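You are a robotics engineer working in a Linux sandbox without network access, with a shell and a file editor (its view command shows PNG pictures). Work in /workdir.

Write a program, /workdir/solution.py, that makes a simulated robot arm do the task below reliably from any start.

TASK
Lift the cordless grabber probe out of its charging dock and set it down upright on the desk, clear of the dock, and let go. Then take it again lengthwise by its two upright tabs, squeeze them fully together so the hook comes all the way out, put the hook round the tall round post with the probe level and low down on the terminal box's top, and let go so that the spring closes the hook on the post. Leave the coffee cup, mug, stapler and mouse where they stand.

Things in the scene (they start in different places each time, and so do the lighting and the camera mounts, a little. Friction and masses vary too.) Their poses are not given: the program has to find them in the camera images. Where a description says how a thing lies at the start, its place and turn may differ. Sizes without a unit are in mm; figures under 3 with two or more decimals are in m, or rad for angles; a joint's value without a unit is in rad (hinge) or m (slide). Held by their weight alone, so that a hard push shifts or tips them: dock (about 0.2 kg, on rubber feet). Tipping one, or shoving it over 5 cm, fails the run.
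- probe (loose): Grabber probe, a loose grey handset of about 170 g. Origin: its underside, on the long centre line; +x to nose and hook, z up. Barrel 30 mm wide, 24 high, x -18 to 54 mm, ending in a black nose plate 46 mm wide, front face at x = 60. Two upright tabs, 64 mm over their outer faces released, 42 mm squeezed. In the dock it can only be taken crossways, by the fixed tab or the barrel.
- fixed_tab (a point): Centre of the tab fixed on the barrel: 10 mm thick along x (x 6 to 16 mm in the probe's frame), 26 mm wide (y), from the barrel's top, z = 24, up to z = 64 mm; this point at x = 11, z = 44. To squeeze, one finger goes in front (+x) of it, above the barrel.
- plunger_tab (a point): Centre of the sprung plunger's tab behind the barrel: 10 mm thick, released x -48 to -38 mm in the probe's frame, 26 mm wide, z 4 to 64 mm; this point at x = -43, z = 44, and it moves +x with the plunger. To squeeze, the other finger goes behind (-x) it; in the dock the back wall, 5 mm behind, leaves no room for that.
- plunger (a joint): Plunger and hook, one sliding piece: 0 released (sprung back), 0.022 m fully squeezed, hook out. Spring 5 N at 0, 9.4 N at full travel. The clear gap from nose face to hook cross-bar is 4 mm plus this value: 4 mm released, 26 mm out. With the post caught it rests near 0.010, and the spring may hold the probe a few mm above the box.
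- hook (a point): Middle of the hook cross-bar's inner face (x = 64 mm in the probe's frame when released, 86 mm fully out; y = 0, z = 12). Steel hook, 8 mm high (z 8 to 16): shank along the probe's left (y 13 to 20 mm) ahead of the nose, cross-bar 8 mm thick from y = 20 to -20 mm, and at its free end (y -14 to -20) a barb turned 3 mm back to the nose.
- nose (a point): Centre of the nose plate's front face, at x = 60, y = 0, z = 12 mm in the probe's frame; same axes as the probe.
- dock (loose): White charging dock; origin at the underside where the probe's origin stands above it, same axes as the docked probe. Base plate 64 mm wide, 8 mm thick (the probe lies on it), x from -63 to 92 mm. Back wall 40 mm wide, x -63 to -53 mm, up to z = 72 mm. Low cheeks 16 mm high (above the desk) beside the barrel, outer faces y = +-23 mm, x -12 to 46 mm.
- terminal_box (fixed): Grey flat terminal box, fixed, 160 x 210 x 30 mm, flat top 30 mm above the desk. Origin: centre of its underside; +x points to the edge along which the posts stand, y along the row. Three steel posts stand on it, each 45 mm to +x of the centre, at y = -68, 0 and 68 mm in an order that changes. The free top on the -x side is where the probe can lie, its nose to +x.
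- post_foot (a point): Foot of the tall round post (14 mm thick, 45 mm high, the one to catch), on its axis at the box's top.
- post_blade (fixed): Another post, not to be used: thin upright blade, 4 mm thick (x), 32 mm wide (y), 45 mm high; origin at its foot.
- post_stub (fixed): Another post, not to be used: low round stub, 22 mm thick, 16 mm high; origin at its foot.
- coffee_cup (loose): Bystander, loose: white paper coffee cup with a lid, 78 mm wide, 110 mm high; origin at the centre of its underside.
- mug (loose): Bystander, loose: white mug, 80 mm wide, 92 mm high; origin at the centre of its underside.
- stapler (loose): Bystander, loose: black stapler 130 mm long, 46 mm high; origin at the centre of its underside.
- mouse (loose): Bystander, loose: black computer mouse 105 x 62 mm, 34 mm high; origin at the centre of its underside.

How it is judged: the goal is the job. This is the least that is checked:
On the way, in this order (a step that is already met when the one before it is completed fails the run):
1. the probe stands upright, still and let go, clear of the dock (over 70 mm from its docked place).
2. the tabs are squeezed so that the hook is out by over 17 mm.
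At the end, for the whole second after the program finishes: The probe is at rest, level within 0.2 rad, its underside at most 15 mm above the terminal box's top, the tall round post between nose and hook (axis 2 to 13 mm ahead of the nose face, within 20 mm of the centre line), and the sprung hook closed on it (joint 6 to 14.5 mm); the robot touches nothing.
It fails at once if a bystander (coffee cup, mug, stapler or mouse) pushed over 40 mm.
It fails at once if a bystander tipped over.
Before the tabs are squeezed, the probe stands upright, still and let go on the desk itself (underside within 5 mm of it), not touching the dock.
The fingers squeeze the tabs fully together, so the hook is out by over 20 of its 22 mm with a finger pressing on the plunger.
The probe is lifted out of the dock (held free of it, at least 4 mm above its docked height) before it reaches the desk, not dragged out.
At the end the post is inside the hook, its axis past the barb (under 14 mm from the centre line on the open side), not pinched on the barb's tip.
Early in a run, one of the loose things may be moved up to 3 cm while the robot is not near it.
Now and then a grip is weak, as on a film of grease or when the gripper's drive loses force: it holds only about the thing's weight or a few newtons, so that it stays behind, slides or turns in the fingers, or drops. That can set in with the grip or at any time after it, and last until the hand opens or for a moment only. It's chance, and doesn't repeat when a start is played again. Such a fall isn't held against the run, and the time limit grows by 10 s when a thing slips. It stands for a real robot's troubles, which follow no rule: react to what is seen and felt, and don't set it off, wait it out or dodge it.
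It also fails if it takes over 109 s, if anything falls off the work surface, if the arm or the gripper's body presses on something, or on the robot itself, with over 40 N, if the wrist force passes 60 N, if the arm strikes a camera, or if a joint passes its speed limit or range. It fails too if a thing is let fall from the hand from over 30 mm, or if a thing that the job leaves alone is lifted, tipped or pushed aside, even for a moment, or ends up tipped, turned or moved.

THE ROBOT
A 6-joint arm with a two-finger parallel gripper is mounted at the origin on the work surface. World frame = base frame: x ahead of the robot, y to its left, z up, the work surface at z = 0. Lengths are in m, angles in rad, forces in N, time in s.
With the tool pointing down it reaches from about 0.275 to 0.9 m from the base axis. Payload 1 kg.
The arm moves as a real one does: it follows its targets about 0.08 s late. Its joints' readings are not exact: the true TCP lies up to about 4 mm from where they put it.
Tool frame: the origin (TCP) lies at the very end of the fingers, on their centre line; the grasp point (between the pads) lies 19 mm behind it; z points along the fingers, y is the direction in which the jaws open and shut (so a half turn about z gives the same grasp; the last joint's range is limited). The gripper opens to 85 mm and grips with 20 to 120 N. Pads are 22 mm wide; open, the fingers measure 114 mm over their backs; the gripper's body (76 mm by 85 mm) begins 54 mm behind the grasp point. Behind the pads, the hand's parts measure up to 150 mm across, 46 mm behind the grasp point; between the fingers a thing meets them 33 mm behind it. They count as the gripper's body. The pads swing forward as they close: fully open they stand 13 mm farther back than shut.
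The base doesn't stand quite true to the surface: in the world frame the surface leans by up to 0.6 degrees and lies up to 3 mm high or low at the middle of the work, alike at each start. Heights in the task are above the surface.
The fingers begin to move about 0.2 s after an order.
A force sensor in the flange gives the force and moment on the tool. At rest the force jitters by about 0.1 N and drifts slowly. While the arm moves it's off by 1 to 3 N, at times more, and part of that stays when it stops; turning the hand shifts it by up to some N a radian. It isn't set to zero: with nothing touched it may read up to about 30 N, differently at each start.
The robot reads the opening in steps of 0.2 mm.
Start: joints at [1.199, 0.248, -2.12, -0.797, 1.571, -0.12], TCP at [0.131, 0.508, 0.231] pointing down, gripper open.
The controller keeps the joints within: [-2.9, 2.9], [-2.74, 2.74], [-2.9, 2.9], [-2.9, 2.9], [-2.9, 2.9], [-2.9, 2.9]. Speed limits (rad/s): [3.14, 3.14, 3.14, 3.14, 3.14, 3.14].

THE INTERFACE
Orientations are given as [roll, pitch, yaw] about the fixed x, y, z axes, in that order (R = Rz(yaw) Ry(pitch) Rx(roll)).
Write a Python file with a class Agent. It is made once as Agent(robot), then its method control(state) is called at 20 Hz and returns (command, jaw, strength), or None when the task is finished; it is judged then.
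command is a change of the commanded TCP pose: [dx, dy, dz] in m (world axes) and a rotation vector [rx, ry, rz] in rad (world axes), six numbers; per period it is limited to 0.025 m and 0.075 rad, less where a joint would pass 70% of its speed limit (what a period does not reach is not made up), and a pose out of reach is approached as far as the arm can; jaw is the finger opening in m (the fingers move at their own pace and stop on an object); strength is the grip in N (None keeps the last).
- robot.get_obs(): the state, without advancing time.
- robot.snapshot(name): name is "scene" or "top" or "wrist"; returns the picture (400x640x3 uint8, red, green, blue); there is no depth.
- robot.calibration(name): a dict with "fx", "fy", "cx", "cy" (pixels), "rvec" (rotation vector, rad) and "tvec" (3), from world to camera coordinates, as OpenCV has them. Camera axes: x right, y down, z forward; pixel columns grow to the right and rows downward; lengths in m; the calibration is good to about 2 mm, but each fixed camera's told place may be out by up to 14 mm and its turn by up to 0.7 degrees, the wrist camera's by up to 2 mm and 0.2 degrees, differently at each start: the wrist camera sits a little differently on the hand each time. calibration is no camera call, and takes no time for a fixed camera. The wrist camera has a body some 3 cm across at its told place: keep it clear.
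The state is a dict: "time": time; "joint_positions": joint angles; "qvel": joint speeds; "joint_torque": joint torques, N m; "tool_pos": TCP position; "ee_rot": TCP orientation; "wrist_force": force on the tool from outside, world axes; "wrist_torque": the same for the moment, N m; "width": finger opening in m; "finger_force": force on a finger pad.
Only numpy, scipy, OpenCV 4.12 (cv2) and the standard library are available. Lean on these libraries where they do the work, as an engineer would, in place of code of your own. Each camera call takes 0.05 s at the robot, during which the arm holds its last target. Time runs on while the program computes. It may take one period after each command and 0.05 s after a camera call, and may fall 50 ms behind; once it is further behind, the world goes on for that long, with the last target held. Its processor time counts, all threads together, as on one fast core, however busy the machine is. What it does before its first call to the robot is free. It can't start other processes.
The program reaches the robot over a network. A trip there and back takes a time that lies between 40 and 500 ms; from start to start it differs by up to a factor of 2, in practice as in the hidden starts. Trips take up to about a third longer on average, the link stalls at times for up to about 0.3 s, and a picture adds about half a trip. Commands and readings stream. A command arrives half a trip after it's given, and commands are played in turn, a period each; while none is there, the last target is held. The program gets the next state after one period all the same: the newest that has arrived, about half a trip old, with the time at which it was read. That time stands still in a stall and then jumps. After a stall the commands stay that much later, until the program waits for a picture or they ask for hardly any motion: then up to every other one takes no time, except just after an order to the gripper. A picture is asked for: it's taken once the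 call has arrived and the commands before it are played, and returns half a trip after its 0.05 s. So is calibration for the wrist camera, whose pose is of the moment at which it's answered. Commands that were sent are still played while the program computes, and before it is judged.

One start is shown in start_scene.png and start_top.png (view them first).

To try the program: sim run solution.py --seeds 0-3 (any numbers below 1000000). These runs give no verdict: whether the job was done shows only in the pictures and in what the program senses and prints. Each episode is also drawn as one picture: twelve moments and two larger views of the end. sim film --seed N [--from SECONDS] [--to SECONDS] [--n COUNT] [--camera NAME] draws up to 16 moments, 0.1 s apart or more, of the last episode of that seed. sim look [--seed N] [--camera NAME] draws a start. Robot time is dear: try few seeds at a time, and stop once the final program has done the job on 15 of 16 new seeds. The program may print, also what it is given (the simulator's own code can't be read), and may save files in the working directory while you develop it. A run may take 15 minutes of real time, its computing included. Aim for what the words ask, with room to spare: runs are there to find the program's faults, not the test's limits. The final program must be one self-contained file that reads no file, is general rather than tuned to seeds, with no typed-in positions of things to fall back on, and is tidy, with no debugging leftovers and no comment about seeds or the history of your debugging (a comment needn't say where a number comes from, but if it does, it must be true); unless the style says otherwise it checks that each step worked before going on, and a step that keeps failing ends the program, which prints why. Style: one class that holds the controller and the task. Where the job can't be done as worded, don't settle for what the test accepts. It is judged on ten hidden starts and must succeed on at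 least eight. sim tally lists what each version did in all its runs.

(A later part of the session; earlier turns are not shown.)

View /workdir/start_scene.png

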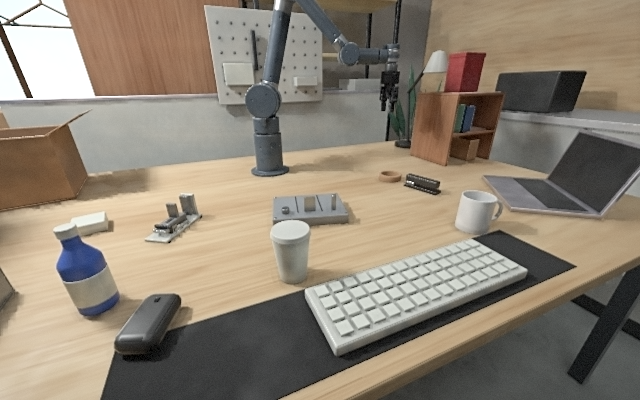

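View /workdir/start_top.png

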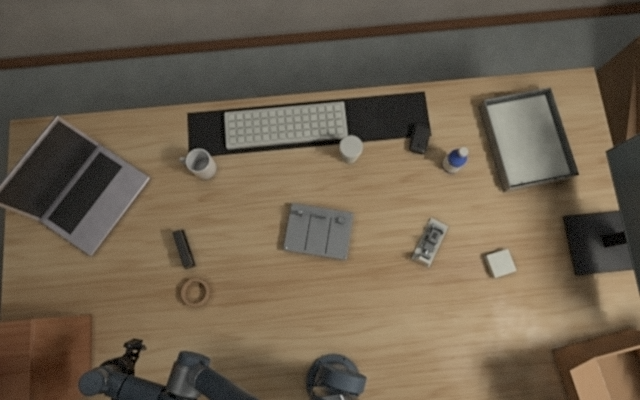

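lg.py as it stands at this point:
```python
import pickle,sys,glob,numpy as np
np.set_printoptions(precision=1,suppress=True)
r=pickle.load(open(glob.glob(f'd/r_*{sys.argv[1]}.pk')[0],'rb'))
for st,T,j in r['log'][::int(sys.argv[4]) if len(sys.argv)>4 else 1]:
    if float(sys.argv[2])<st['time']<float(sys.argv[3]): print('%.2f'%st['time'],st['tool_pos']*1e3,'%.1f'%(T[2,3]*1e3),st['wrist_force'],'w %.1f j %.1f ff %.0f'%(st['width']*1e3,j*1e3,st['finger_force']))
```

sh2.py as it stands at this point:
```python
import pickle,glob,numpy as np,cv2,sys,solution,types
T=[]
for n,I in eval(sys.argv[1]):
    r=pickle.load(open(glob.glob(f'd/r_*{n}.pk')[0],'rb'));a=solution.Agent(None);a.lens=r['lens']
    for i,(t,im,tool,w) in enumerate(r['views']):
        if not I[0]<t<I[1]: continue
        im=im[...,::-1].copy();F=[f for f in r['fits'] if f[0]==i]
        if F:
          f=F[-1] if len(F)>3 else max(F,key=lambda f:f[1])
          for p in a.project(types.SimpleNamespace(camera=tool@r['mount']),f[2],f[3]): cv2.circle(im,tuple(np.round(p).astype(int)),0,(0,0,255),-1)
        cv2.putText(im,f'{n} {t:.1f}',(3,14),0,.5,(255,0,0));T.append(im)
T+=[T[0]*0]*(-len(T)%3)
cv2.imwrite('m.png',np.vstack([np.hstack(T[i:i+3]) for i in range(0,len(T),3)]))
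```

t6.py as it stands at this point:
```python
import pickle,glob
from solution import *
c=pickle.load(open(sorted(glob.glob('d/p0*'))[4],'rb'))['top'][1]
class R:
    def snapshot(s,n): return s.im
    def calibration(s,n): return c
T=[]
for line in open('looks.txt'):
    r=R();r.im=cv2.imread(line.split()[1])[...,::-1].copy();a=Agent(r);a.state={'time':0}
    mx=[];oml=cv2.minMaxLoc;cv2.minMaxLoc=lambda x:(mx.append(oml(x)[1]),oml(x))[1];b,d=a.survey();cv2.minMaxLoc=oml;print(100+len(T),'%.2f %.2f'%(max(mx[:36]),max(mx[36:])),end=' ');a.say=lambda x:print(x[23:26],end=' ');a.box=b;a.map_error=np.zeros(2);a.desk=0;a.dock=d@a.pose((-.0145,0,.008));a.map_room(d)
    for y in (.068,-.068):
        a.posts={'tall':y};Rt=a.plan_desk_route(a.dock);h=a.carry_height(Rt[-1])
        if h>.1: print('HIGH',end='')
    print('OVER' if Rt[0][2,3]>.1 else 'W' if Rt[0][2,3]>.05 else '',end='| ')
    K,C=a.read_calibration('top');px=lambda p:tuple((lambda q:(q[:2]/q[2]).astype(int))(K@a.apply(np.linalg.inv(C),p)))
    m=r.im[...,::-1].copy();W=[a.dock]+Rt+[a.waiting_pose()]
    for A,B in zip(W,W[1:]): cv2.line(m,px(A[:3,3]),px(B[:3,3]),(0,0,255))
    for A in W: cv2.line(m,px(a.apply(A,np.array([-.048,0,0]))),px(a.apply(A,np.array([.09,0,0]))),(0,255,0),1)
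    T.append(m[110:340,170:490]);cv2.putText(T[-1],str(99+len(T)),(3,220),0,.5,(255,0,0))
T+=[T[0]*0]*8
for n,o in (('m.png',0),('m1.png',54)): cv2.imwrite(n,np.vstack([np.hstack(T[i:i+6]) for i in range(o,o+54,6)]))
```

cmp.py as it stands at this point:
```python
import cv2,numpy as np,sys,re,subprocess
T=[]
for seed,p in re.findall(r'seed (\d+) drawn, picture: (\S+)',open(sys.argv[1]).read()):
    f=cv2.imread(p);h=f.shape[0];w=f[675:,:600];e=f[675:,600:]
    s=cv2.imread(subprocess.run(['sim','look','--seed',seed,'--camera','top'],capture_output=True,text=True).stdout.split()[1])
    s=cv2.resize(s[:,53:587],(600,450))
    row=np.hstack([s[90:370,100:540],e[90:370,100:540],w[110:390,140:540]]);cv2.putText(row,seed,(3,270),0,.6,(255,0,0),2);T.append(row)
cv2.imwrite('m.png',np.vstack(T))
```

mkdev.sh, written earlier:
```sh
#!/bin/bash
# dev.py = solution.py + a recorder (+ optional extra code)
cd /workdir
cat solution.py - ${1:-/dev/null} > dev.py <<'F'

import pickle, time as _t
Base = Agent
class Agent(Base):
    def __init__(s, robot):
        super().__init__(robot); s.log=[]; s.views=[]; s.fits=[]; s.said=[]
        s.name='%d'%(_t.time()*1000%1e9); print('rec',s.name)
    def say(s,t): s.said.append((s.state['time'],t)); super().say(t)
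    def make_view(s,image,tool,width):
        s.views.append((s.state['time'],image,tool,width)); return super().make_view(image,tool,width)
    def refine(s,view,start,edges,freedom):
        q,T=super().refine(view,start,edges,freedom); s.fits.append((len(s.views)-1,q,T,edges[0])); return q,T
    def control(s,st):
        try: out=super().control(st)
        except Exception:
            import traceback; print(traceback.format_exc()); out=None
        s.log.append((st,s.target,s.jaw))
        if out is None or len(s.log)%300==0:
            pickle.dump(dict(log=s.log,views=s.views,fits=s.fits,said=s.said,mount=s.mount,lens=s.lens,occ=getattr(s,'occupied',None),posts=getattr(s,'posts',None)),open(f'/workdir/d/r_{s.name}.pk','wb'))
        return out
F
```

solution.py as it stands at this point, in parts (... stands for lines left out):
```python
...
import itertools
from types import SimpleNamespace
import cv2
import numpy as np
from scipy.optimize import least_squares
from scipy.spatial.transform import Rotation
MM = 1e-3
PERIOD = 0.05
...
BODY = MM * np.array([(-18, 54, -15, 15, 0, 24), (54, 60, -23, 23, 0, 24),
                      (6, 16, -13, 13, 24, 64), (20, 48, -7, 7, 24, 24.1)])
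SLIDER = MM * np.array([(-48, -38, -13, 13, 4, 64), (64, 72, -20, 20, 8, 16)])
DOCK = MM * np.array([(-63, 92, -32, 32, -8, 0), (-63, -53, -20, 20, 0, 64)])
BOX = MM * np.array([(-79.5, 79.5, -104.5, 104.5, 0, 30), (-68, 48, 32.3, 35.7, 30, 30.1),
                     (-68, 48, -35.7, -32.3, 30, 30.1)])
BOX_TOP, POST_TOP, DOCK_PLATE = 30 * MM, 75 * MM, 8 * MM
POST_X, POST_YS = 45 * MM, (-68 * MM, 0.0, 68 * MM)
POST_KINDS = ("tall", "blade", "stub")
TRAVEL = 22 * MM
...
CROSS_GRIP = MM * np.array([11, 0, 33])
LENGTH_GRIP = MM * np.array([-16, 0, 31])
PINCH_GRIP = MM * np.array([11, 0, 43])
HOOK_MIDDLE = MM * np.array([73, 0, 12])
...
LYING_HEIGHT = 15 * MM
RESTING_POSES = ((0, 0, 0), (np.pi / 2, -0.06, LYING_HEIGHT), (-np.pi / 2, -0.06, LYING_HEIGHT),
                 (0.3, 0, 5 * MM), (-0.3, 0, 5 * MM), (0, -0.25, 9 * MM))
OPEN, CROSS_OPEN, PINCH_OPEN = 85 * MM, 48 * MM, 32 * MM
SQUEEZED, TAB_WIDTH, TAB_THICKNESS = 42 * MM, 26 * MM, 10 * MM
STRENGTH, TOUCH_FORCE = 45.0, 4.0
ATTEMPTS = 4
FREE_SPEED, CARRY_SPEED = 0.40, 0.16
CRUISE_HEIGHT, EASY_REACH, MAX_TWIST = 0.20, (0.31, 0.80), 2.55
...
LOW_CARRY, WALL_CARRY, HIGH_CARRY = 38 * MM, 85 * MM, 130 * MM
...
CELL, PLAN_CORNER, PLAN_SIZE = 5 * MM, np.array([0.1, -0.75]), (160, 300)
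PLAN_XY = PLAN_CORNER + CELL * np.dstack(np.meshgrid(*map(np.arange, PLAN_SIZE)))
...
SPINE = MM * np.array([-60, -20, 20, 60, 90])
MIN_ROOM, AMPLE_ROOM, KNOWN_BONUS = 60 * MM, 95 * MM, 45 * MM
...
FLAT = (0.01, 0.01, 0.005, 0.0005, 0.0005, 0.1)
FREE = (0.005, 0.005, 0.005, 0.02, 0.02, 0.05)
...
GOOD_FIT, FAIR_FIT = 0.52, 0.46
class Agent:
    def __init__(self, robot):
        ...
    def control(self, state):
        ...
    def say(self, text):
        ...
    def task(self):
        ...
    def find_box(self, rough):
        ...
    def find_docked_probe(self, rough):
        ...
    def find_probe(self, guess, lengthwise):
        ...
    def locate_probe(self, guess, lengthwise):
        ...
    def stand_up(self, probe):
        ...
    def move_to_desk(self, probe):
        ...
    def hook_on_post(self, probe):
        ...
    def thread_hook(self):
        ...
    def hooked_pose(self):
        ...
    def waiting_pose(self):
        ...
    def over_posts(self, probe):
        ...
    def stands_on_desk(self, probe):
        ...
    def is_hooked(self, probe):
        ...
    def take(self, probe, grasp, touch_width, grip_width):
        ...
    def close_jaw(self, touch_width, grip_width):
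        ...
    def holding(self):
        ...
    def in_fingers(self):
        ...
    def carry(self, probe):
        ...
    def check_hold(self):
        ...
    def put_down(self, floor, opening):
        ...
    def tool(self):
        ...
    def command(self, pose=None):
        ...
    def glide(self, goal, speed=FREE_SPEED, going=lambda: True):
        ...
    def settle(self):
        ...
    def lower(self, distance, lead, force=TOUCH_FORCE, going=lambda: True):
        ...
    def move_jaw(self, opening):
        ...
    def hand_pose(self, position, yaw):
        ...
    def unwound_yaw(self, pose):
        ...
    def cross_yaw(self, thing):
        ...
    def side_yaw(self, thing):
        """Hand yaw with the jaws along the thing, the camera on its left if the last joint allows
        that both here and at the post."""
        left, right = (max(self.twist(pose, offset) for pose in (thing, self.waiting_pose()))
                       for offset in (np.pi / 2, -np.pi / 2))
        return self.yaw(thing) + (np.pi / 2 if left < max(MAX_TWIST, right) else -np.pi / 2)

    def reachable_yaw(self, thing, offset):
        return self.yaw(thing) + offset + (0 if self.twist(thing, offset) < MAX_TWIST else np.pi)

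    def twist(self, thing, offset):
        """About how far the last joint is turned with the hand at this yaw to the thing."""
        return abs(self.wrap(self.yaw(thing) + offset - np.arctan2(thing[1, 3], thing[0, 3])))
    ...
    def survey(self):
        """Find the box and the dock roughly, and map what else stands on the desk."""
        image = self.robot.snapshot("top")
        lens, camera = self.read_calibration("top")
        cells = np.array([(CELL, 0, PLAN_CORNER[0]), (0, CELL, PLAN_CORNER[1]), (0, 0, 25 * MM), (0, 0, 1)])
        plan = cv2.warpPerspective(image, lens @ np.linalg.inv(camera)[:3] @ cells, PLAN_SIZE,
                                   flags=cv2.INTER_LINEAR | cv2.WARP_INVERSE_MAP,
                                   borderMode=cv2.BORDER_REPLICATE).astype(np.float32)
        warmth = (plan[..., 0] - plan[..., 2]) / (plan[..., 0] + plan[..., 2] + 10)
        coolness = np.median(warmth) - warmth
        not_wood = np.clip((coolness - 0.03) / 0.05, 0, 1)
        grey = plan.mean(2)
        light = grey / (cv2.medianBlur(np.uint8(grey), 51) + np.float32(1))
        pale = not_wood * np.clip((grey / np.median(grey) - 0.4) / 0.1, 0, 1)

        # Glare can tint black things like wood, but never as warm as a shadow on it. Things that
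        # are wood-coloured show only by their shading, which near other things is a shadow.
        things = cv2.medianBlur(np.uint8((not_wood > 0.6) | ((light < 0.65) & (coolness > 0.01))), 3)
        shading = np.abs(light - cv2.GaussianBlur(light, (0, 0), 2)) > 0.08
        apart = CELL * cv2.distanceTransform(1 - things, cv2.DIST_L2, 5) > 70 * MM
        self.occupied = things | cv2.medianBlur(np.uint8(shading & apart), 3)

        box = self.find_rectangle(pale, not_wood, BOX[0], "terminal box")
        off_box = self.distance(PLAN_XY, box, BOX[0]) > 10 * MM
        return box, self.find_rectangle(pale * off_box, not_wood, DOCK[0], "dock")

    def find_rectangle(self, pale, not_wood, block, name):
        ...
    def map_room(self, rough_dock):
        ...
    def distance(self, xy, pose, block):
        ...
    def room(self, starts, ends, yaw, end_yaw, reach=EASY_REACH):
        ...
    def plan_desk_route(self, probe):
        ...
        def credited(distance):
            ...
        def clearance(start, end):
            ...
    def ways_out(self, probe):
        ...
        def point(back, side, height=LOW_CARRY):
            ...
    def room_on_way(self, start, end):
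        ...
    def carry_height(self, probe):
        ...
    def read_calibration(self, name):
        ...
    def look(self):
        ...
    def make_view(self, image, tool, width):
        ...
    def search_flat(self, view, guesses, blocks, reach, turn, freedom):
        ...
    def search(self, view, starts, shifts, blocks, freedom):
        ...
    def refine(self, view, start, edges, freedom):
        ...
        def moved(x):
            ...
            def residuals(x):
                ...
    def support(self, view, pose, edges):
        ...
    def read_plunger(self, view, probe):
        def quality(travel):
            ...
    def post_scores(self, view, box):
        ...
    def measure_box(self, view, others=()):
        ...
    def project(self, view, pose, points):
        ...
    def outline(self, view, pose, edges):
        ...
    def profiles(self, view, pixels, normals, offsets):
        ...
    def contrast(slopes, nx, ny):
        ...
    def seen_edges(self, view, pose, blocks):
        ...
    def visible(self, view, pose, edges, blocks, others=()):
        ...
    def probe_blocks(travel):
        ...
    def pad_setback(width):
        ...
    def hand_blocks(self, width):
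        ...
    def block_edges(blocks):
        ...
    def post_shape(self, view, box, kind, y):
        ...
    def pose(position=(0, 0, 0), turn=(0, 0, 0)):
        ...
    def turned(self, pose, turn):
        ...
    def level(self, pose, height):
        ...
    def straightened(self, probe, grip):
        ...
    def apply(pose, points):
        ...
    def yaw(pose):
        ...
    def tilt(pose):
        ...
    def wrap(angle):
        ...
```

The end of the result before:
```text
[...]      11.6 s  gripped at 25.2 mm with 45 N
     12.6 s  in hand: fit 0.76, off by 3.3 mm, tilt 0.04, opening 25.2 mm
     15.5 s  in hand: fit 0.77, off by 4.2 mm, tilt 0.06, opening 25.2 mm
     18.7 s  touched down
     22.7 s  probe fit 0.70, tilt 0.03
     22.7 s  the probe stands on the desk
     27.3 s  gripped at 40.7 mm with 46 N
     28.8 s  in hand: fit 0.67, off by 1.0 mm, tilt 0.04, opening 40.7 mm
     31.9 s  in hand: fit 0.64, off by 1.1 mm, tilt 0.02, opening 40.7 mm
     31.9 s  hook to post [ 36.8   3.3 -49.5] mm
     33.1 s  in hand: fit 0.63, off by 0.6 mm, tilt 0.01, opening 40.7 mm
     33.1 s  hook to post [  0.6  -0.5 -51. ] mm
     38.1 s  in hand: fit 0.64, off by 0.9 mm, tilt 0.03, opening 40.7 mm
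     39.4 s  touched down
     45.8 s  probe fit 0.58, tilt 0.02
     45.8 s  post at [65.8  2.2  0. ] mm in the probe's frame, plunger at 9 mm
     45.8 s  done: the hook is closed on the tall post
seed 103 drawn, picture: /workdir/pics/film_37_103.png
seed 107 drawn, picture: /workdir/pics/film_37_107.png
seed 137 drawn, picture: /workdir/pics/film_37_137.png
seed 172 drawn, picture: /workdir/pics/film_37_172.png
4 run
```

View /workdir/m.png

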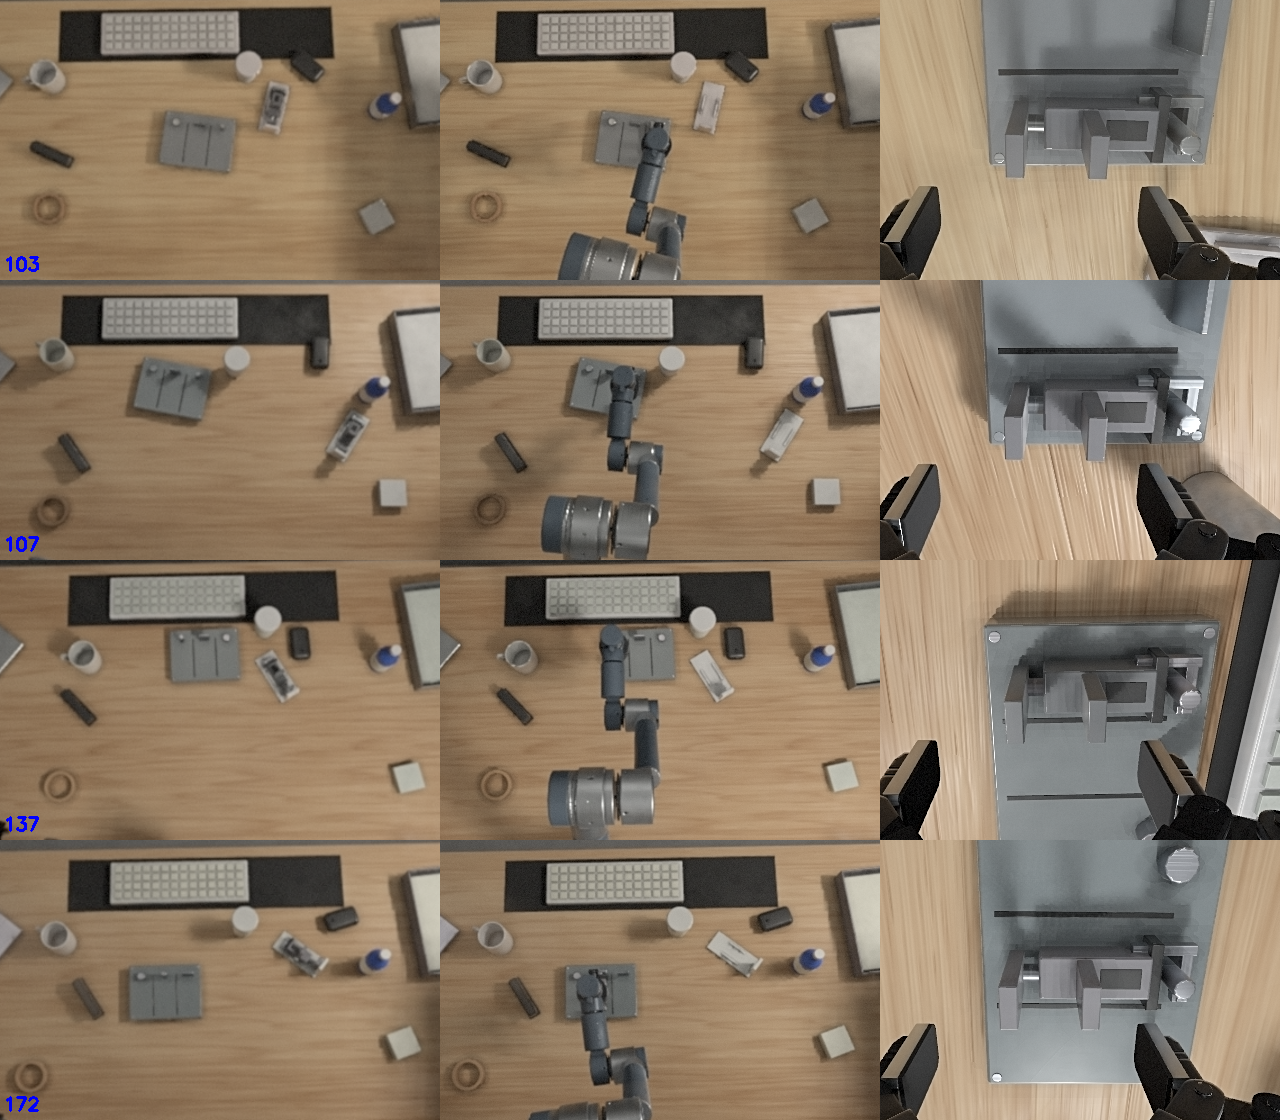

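```bash
cd /workdir; python3 lg.py 626206 46 52 4; python3 sh2.py "[('528940',(7,17))]"; python3 - <<'E'
import pickle,glob,numpy as np,cv2
r=pickle.load(open(glob.glob('d/r_*528940.pk')[0],'rb'))
m=cv2.imread('m.png');o=cv2.cvtColor(cv2.resize(r['occ'][:150]*255,(427,400),interpolation=0),8)
cv2.imwrite('m.png',np.hstack([m,o]))
E
sim film --seed 107 --from 13.5 --to 14.5 --n 2 --camera scene
```

View /workdir/m.png

```text
46.02 [631.5  63.7  62.7] 60.1 [ -0.4 -18.4   3.4] w 40.7 j 0.0 ff 46
46.16 [631.5  63.7  61.8] 58.8 [ -1.2 -18.6   2.5] w 40.7 j 0.0 ff 46
46.43 [632.3  63.7  61.2] 58.2 [ -1.8 -18.7   6.7] w 40.7 j 0.0 ff 47
46.62 [633.2  63.6  61.1] 61.2 [ -2.5 -19.4  12. ] w 40.7 j 43.7 ff 49
46.83 [633.7  63.6  61.1] 61.2 [ -3.9 -19.2  14.6] w 40.7 j 55.7 ff 49
47.04 [633.4  63.6  61.2] 61.2 [  0.1 -19.1   9.3] w 40.7 j 67.7 ff 47
47.23 [631.2  63.7  59.6] 61.2 [  0.1 -18.    2.8] w 48.8 j 79.7 ff 8
47.44 [631.3  63.9  60.3] 61.2 [ -0.4 -17.9   4.8] w 58.6 j 85.0 ff 0
47.62 [631.6  63.8  61. ] 61.2 [ -1.1 -17.8   4.5] w 70.2 j 85.0 ff 0
47.83 [631.6  63.8  61.2] 61.2 [ -0.9 -18.4   4.7] w 82.2 j 85.0 ff 0
48.02 [631.7  63.8  61.2] 84.4 [ -0.3 -18.    4.2] w 85.1 j 85.0 ff 0
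48.23 [631.6  63.8  61.2] 114.9 [ -0.7 -18.2   4.3] w 85.1 j 85.0 ff 0
48.41 [630.4  63.8  72.6] 116.8 [ -0.7 -17.9   2.7] w 85.1 j 85.0 ff 0
48.63 [630.8  63.8 112.2] 116.8 [ -0.5 -17.5   4.9] w 85.1 j 85.0 ff 0
48.84 [630.1  63.8 116.8] 116.8 [ -1.2 -18.3   3.2] w 85.1 j 85.0 ff 0
48.98 [630.9  63.8 117.5] 116.8 [ -1.  -18.8   4.1] w 85.1 j 85.0 ff 0
49.23 [631.1  63.8 117.7] 116.8 [ -0.5 -19.1   4.2] w 85.1 j 85.0 ff 0
49.42 [631.1  63.8 117.7] 116.8 [ -0.3 -18.5   4.6] w 85.1 j 85.0 ff 0
49.64 [631.   63.8 117.6] 116.8 [  0.4 -17.8   4. ] w 85.1 j 85.0 ff 0
49.79 [630.6  63.8 117.3] 116.8 [  0.5 -19.1   4.3] w 85.1 j 85.0 ff 0
50.02 [629.3  63.8 116.3] 116.8 [  1.  -18.7   5.1] w 85.1 j 85.0 ff 0
50.20 [628.5  63.8 115.8] 116.8 [  1.  -18.6   4.1] w 85.1 j 85.0 ff 0
50.38 [627.8  63.8 115.3] 116.8 [  2.5 -18.2   3.5] w 85.1 j 85.0 ff 0
50.62 [626.8  63.8 115.1] 116.8 [  3.  -17.8   3.3] w 85.1 j 85.0 ff 0
50.84 [626.   63.8 115.1] 116.8 [  2.8 -16.6   4.2] w 85.1 j 85.0 ff 0
51.04 [625.3  63.8 115.1] 116.8 [  2.6 -17.1   5. ] w 85.1 j 85.0 ff 0
51.24 [624.6  63.8 115.1] 116.8 [  3.1 -15.2   4.2] w 85.1 j 85.0 ff 0
51.44 [624.   63.8 115.1] 116.8 [  3.8 -14.2   3.8] w 85.1 j 85.0 ff 0
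51.63 [623.4  63.8 115.1] 116.8 [  3.2 -14.4   3.6] w 85.1 j 85.0 ff 0
51.82 [623.   63.8 115.2] 116.8 [  2.6 -13.9   3.4] w 85.1 j 85.0 ff 0
picture: /workdir/pics/part_2_107.png
```

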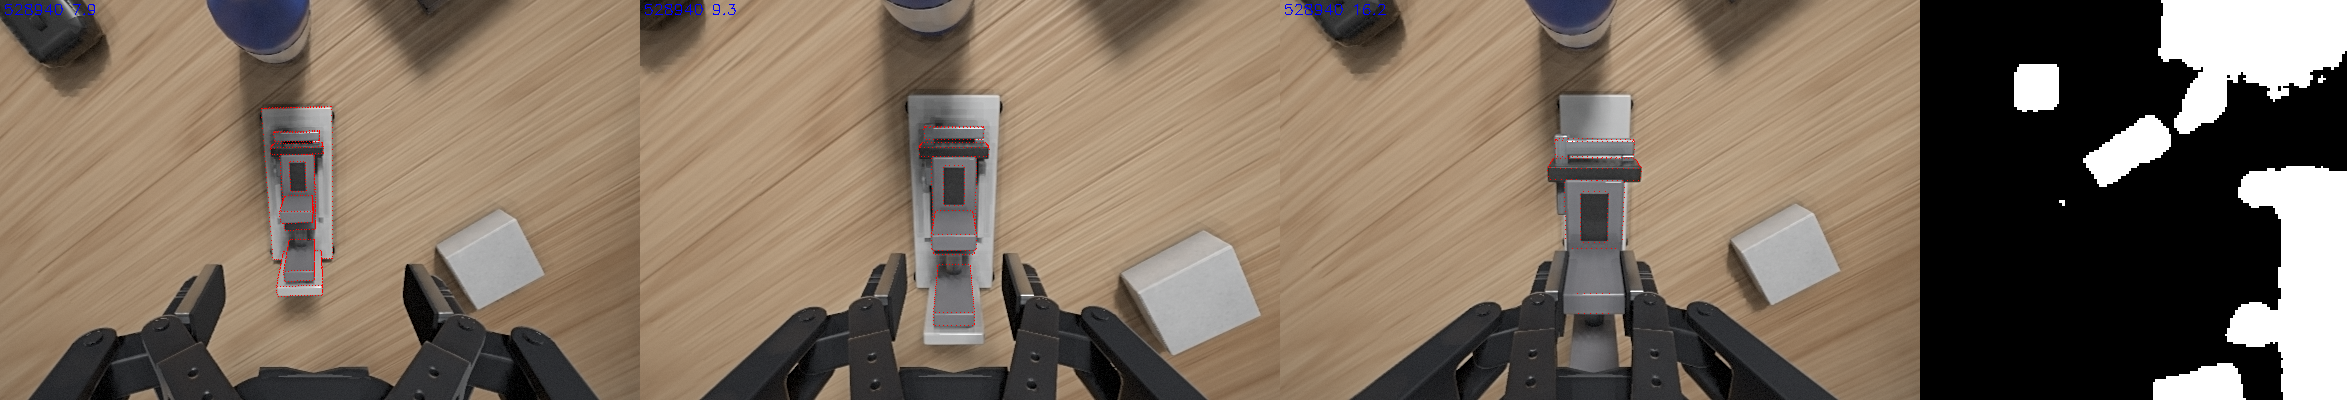

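```bash
cd /workdir; python3 - <<'E'
s=open('solution.py').read()
def rep(a,b):
    global s
    assert s.count(a)==1,(a,s.count(a))
    s=s.replace(a,b)
rep("""        things = cv2.medianBlur(np.uint8((not_wood > 0.6) | ((light < 0.65) & (coolness > 0.01))), 3)
""","""        things = cv2.medianBlur(np.uint8((not_wood > 0.6) | ((light < 0.65) & (coolness > 0.01))), 3)
        things = cv2.morphologyEx(things, cv2.MORPH_OPEN, np.ones((3, 3), np.uint8))
""")
a=s.index('        """Hand yaw with the jaws along the thing'); b=s.index("    def reachable_yaw")
s=s[:a]+'''        """Hand yaw with the jaws along the thing. The camera goes on a side that the last joint allows
        both here and at the post: the side it is on already, or else the left."""
        def cost(offset):
            twist = max(self.twist(pose, offset) for pose in (thing, self.waiting_pose()))
            half_turn = abs(self.wrap(self.yaw(thing) + offset - self.yaw(self.target))) > 2.2
            return max(twist, MAX_TWIST), half_turn
        return self.yaw(thing) + min((np.pi / 2, -np.pi / 2), key=cost)

'''+s[b:]
open('solution.py','w').write(s)
E
OMP_NUM_THREADS=1 python3 t6.py | tr '|' '\n' | awk '$4<75 || /OVER|HIGH/'
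echo "[[(42,1,12,10)],[(42,2,80,10)],[(42,2,14,10)]]" > faults.txt; rm -rf lock; mkdir lock; ./mkdev.sh inj.py; sim run dev.py --seeds 23-25 > o2.txt; grep -v -E "box fit|dock fit" o2.txt; python3 cmp.py o2.txt
```

View /workdir/m.png

```text
 142 0.90 0.95 63  63  
 155 0.91 0.92 74  74  
 
seed 23: ran (47.41 s, 2.09 s of it while the program computed)
  peaks (forces smoothed over 0.04 s; joint_speed as a share of its limit): {'wrist_N': 11.06, 'joint_speed': 0.37}
  printed:
    rec 21590112701
    FAULTS [(42, 2, 80, 10)]
      7.9 s  probe fit 0.69, tilt 0.01
      7.9 s  the best low route has 83 mm of room
     12.2 s  gripped at 25.2 mm with 45 N
     13.4 s  in hand: fit 0.74, off by 1.5 mm, tilt 0.02, opening 25.6 mm
     17.9 s  in hand: fit 0.75, off by 2.0 mm, tilt 0.03, opening 25.6 mm
     20.7 s  touched down
     24.7 s  probe fit 0.69, tilt 0.02
     24.7 s  the probe stands on the desk
     29.5 s  gripped at 40.5 mm with 46 N
     31.0 s  in hand: fit 0.72, off by 1.4 mm, tilt 0.02, opening 40.5 mm
     34.0 s  in hand: fit 0.70, off by 1.9 mm, tilt 0.02, opening 40.5 mm
     34.0 s  hook to post [ 33.8  -8.9 -51. ] mm
     35.3 s  in hand: fit 0.70, off by 2.0 mm, tilt 0.02, opening 40.5 mm
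     35.3 s  hook to post [  0.1   0.5 -50.8] mm
       INJECT 38.5833
     41.2 s  in hand: fit 0.63, off by 2.6 mm, tilt 0.05, opening 41.0 mm
     43.0 s  touched down
     45.8 s  probe fit 0.60, tilt 0.02
     45.8 s  post at [65.5  4.4 -1.2] mm in the probe's frame, plunger at 9 mm
     45.8 s  done: the hook is closed on the tall post
seed 24: ran (78.67 s, 5.91 s of it while the program computed)
  peaks (forces smoothed over 0.04 s; joint_speed as a share of its limit): {'wrist_N': 59.37, 'joint_speed': 0.44}
  printed:
    rec 21590112709
    FAULTS [(42, 1, 12, 10)]
      8.8 s  probe fit 0.72, tilt 0.01
      8.8 s  the best low route has 83 mm of room
     14.4 s  gripped at 25.2 mm with 45 N
     15.6 s  in hand: fit 0.72, off by 3.4 mm, tilt 0.02, opening 25.2 mm
     20.8 s  in hand: fit 0.76, off by 2.2 mm, tilt 0.00, opening 25.2 mm
     24.1 s  touched down
     28.5 s  probe fit 0.70, tilt 0.02
     28.5 s  the probe stands on the desk
     34.3 s  gripped at 40.7 mm with 47 N
     35.9 s  in hand: fit 0.74, off by 2.1 mm, tilt 0.01, opening 40.7 mm
       INJECT 36.6667
     37.9 s  in hand: fit 0.32, off by 28.9 mm, tilt 0.17, opening 52.8 mm
     39.0 s  the probe has dropped
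     40.5 s  probe fit 0.25, tilt 0.06
     42.0 s  probe fit 0.65, tilt 0.00
     46.2 s  probe fit 0.66, tilt 0.02
     46.2 s  post at [79.9 -1.   2. ] mm in the probe's frame, plunger at 0 mm
     46.2 s  the probe is not yet on the post
     52.0 s  gripped at 43.0 mm with 40 N
     53.1 s  the grasp failed
     54.9 s  probe fit 0.64, tilt 0.02
     54.9 s  post at [80.8  0.1  2.1] mm in the probe's frame, plunger at 0 mm
     54.9 s  the probe is not yet on the post
     60.7 s  gripped at 41.2 mm with 44 N
     62.2 s  in hand: fit 0.72, off by 1.8 mm, tilt 0.01, opening 40.7 mm
     63.6 s  in hand: fit 0.71, off by 1.8 mm, tilt 0.01, opening 40.7 mm
     63.6 s  hook to post [ 31.1  15.2 -51.7] mm
     65.0 s  in hand: fit 0.72, off by 1.7 mm, tilt 0.01, opening 40.7 mm
     65.0 s  hook to post [  0.5   0.9 -51.3] mm
     71.6 s  in hand: fit 0.67, off by 1.8 mm, tilt 0.01, opening 40.7 mm
     73.8 s  touched down
     77.0 s  probe fit 0.63, tilt 0.02
     77.0 s  post at [66.  -0.8  1.8] mm in the probe's frame, plunger at 9 mm
     77.0 s  done: the hook is closed on the tall post
seed 25: ran (75.31 s, 2.87 s of it while the program computed)
  peaks (forces smoothed over 0.04 s; joint_speed as a share of its limit): {'wrist_N': 17.05, 'joint_speed': 0.38}
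  printed:
    rec 21590246012
    FAULTS [(42, 2, 14, 10)]
     10.5 s  probe fit 0.70, tilt 0.02
     10.5 s  the best low route has 83 mm of room
     16.2 s  gripped at 25.2 mm with 44 N
     17.4 s  in hand: fit 0.76, off by 4.0 mm, tilt 0.02, opening 25.2 mm
     21.2 s  in hand: fit 0.78, off by 4.1 mm, tilt 0.02, opening 25.2 mm
     25.1 s  touched down
     29.5 s  probe fit 0.68, tilt 0.02
     29.5 s  the probe stands on the desk
     35.6 s  gripped at 40.7 mm with 47 N
     37.5 s  in hand: fit 0.73, off by 1.9 mm, tilt 0.01, opening 40.5 mm
     40.0 s  in hand: fit 0.69, off by 2.0 mm, tilt 0.01, opening 40.5 mm
     40.0 s  hook to post [ 32.9  11.2 -50.1] mm
       INJECT 40.5417
     41.5 s  in hand: fit 0.63, off by 1.0 mm, tilt 0.03, opening 71.9 mm
     43.3 s  in hand: fit 0.42, off by 7.3 mm, tilt 0.02, opening 39.9 mm
     47.5 s  touched down
     50.6 s  probe fit 0.66, tilt 0.02
     50.6 s  post at [96.7 -2.4  3.7] mm in the probe's frame, plunger at 0 mm
     50.6 s  the probe is not yet on the post
     56.7 s  gripped at 40.7 mm with 47 N
     58.1 s  in hand: fit 0.70, off by 1.8 mm, tilt 0.01, opening 40.7 mm
     59.6 s  in hand: fit 0.70, off by 1.7 mm, tilt 0.01, opening 40.7 mm
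     59.6 s  hook to post [ 32.5  11.2 -52.1] mm
     61.1 s  in hand: fit 0.71, off by 1.8 mm, tilt 0.00, opening 40.7 mm
     61.1 s  hook to post [  0.8  -0.  -51.1] mm
     68.3 s  in hand: fit 0.62, off by 2.0 mm, tilt 0.01, opening 40.7 mm
     70.3 s  touched down
     73.5 s  probe fit 0.60, tilt 0.01
     73.5 s  post at [66.4 -0.8  0.8] mm in the probe's frame, plunger at 10 mm
     73.5 s  done: the hook is closed on the tall post
seed 23 drawn, picture: /workdir/pics/film_40_23.png
seed 24 drawn, picture: /workdir/pics/film_40_24.png
seed 25 drawn, picture: /workdir/pics/film_40_25.png
3 run
```

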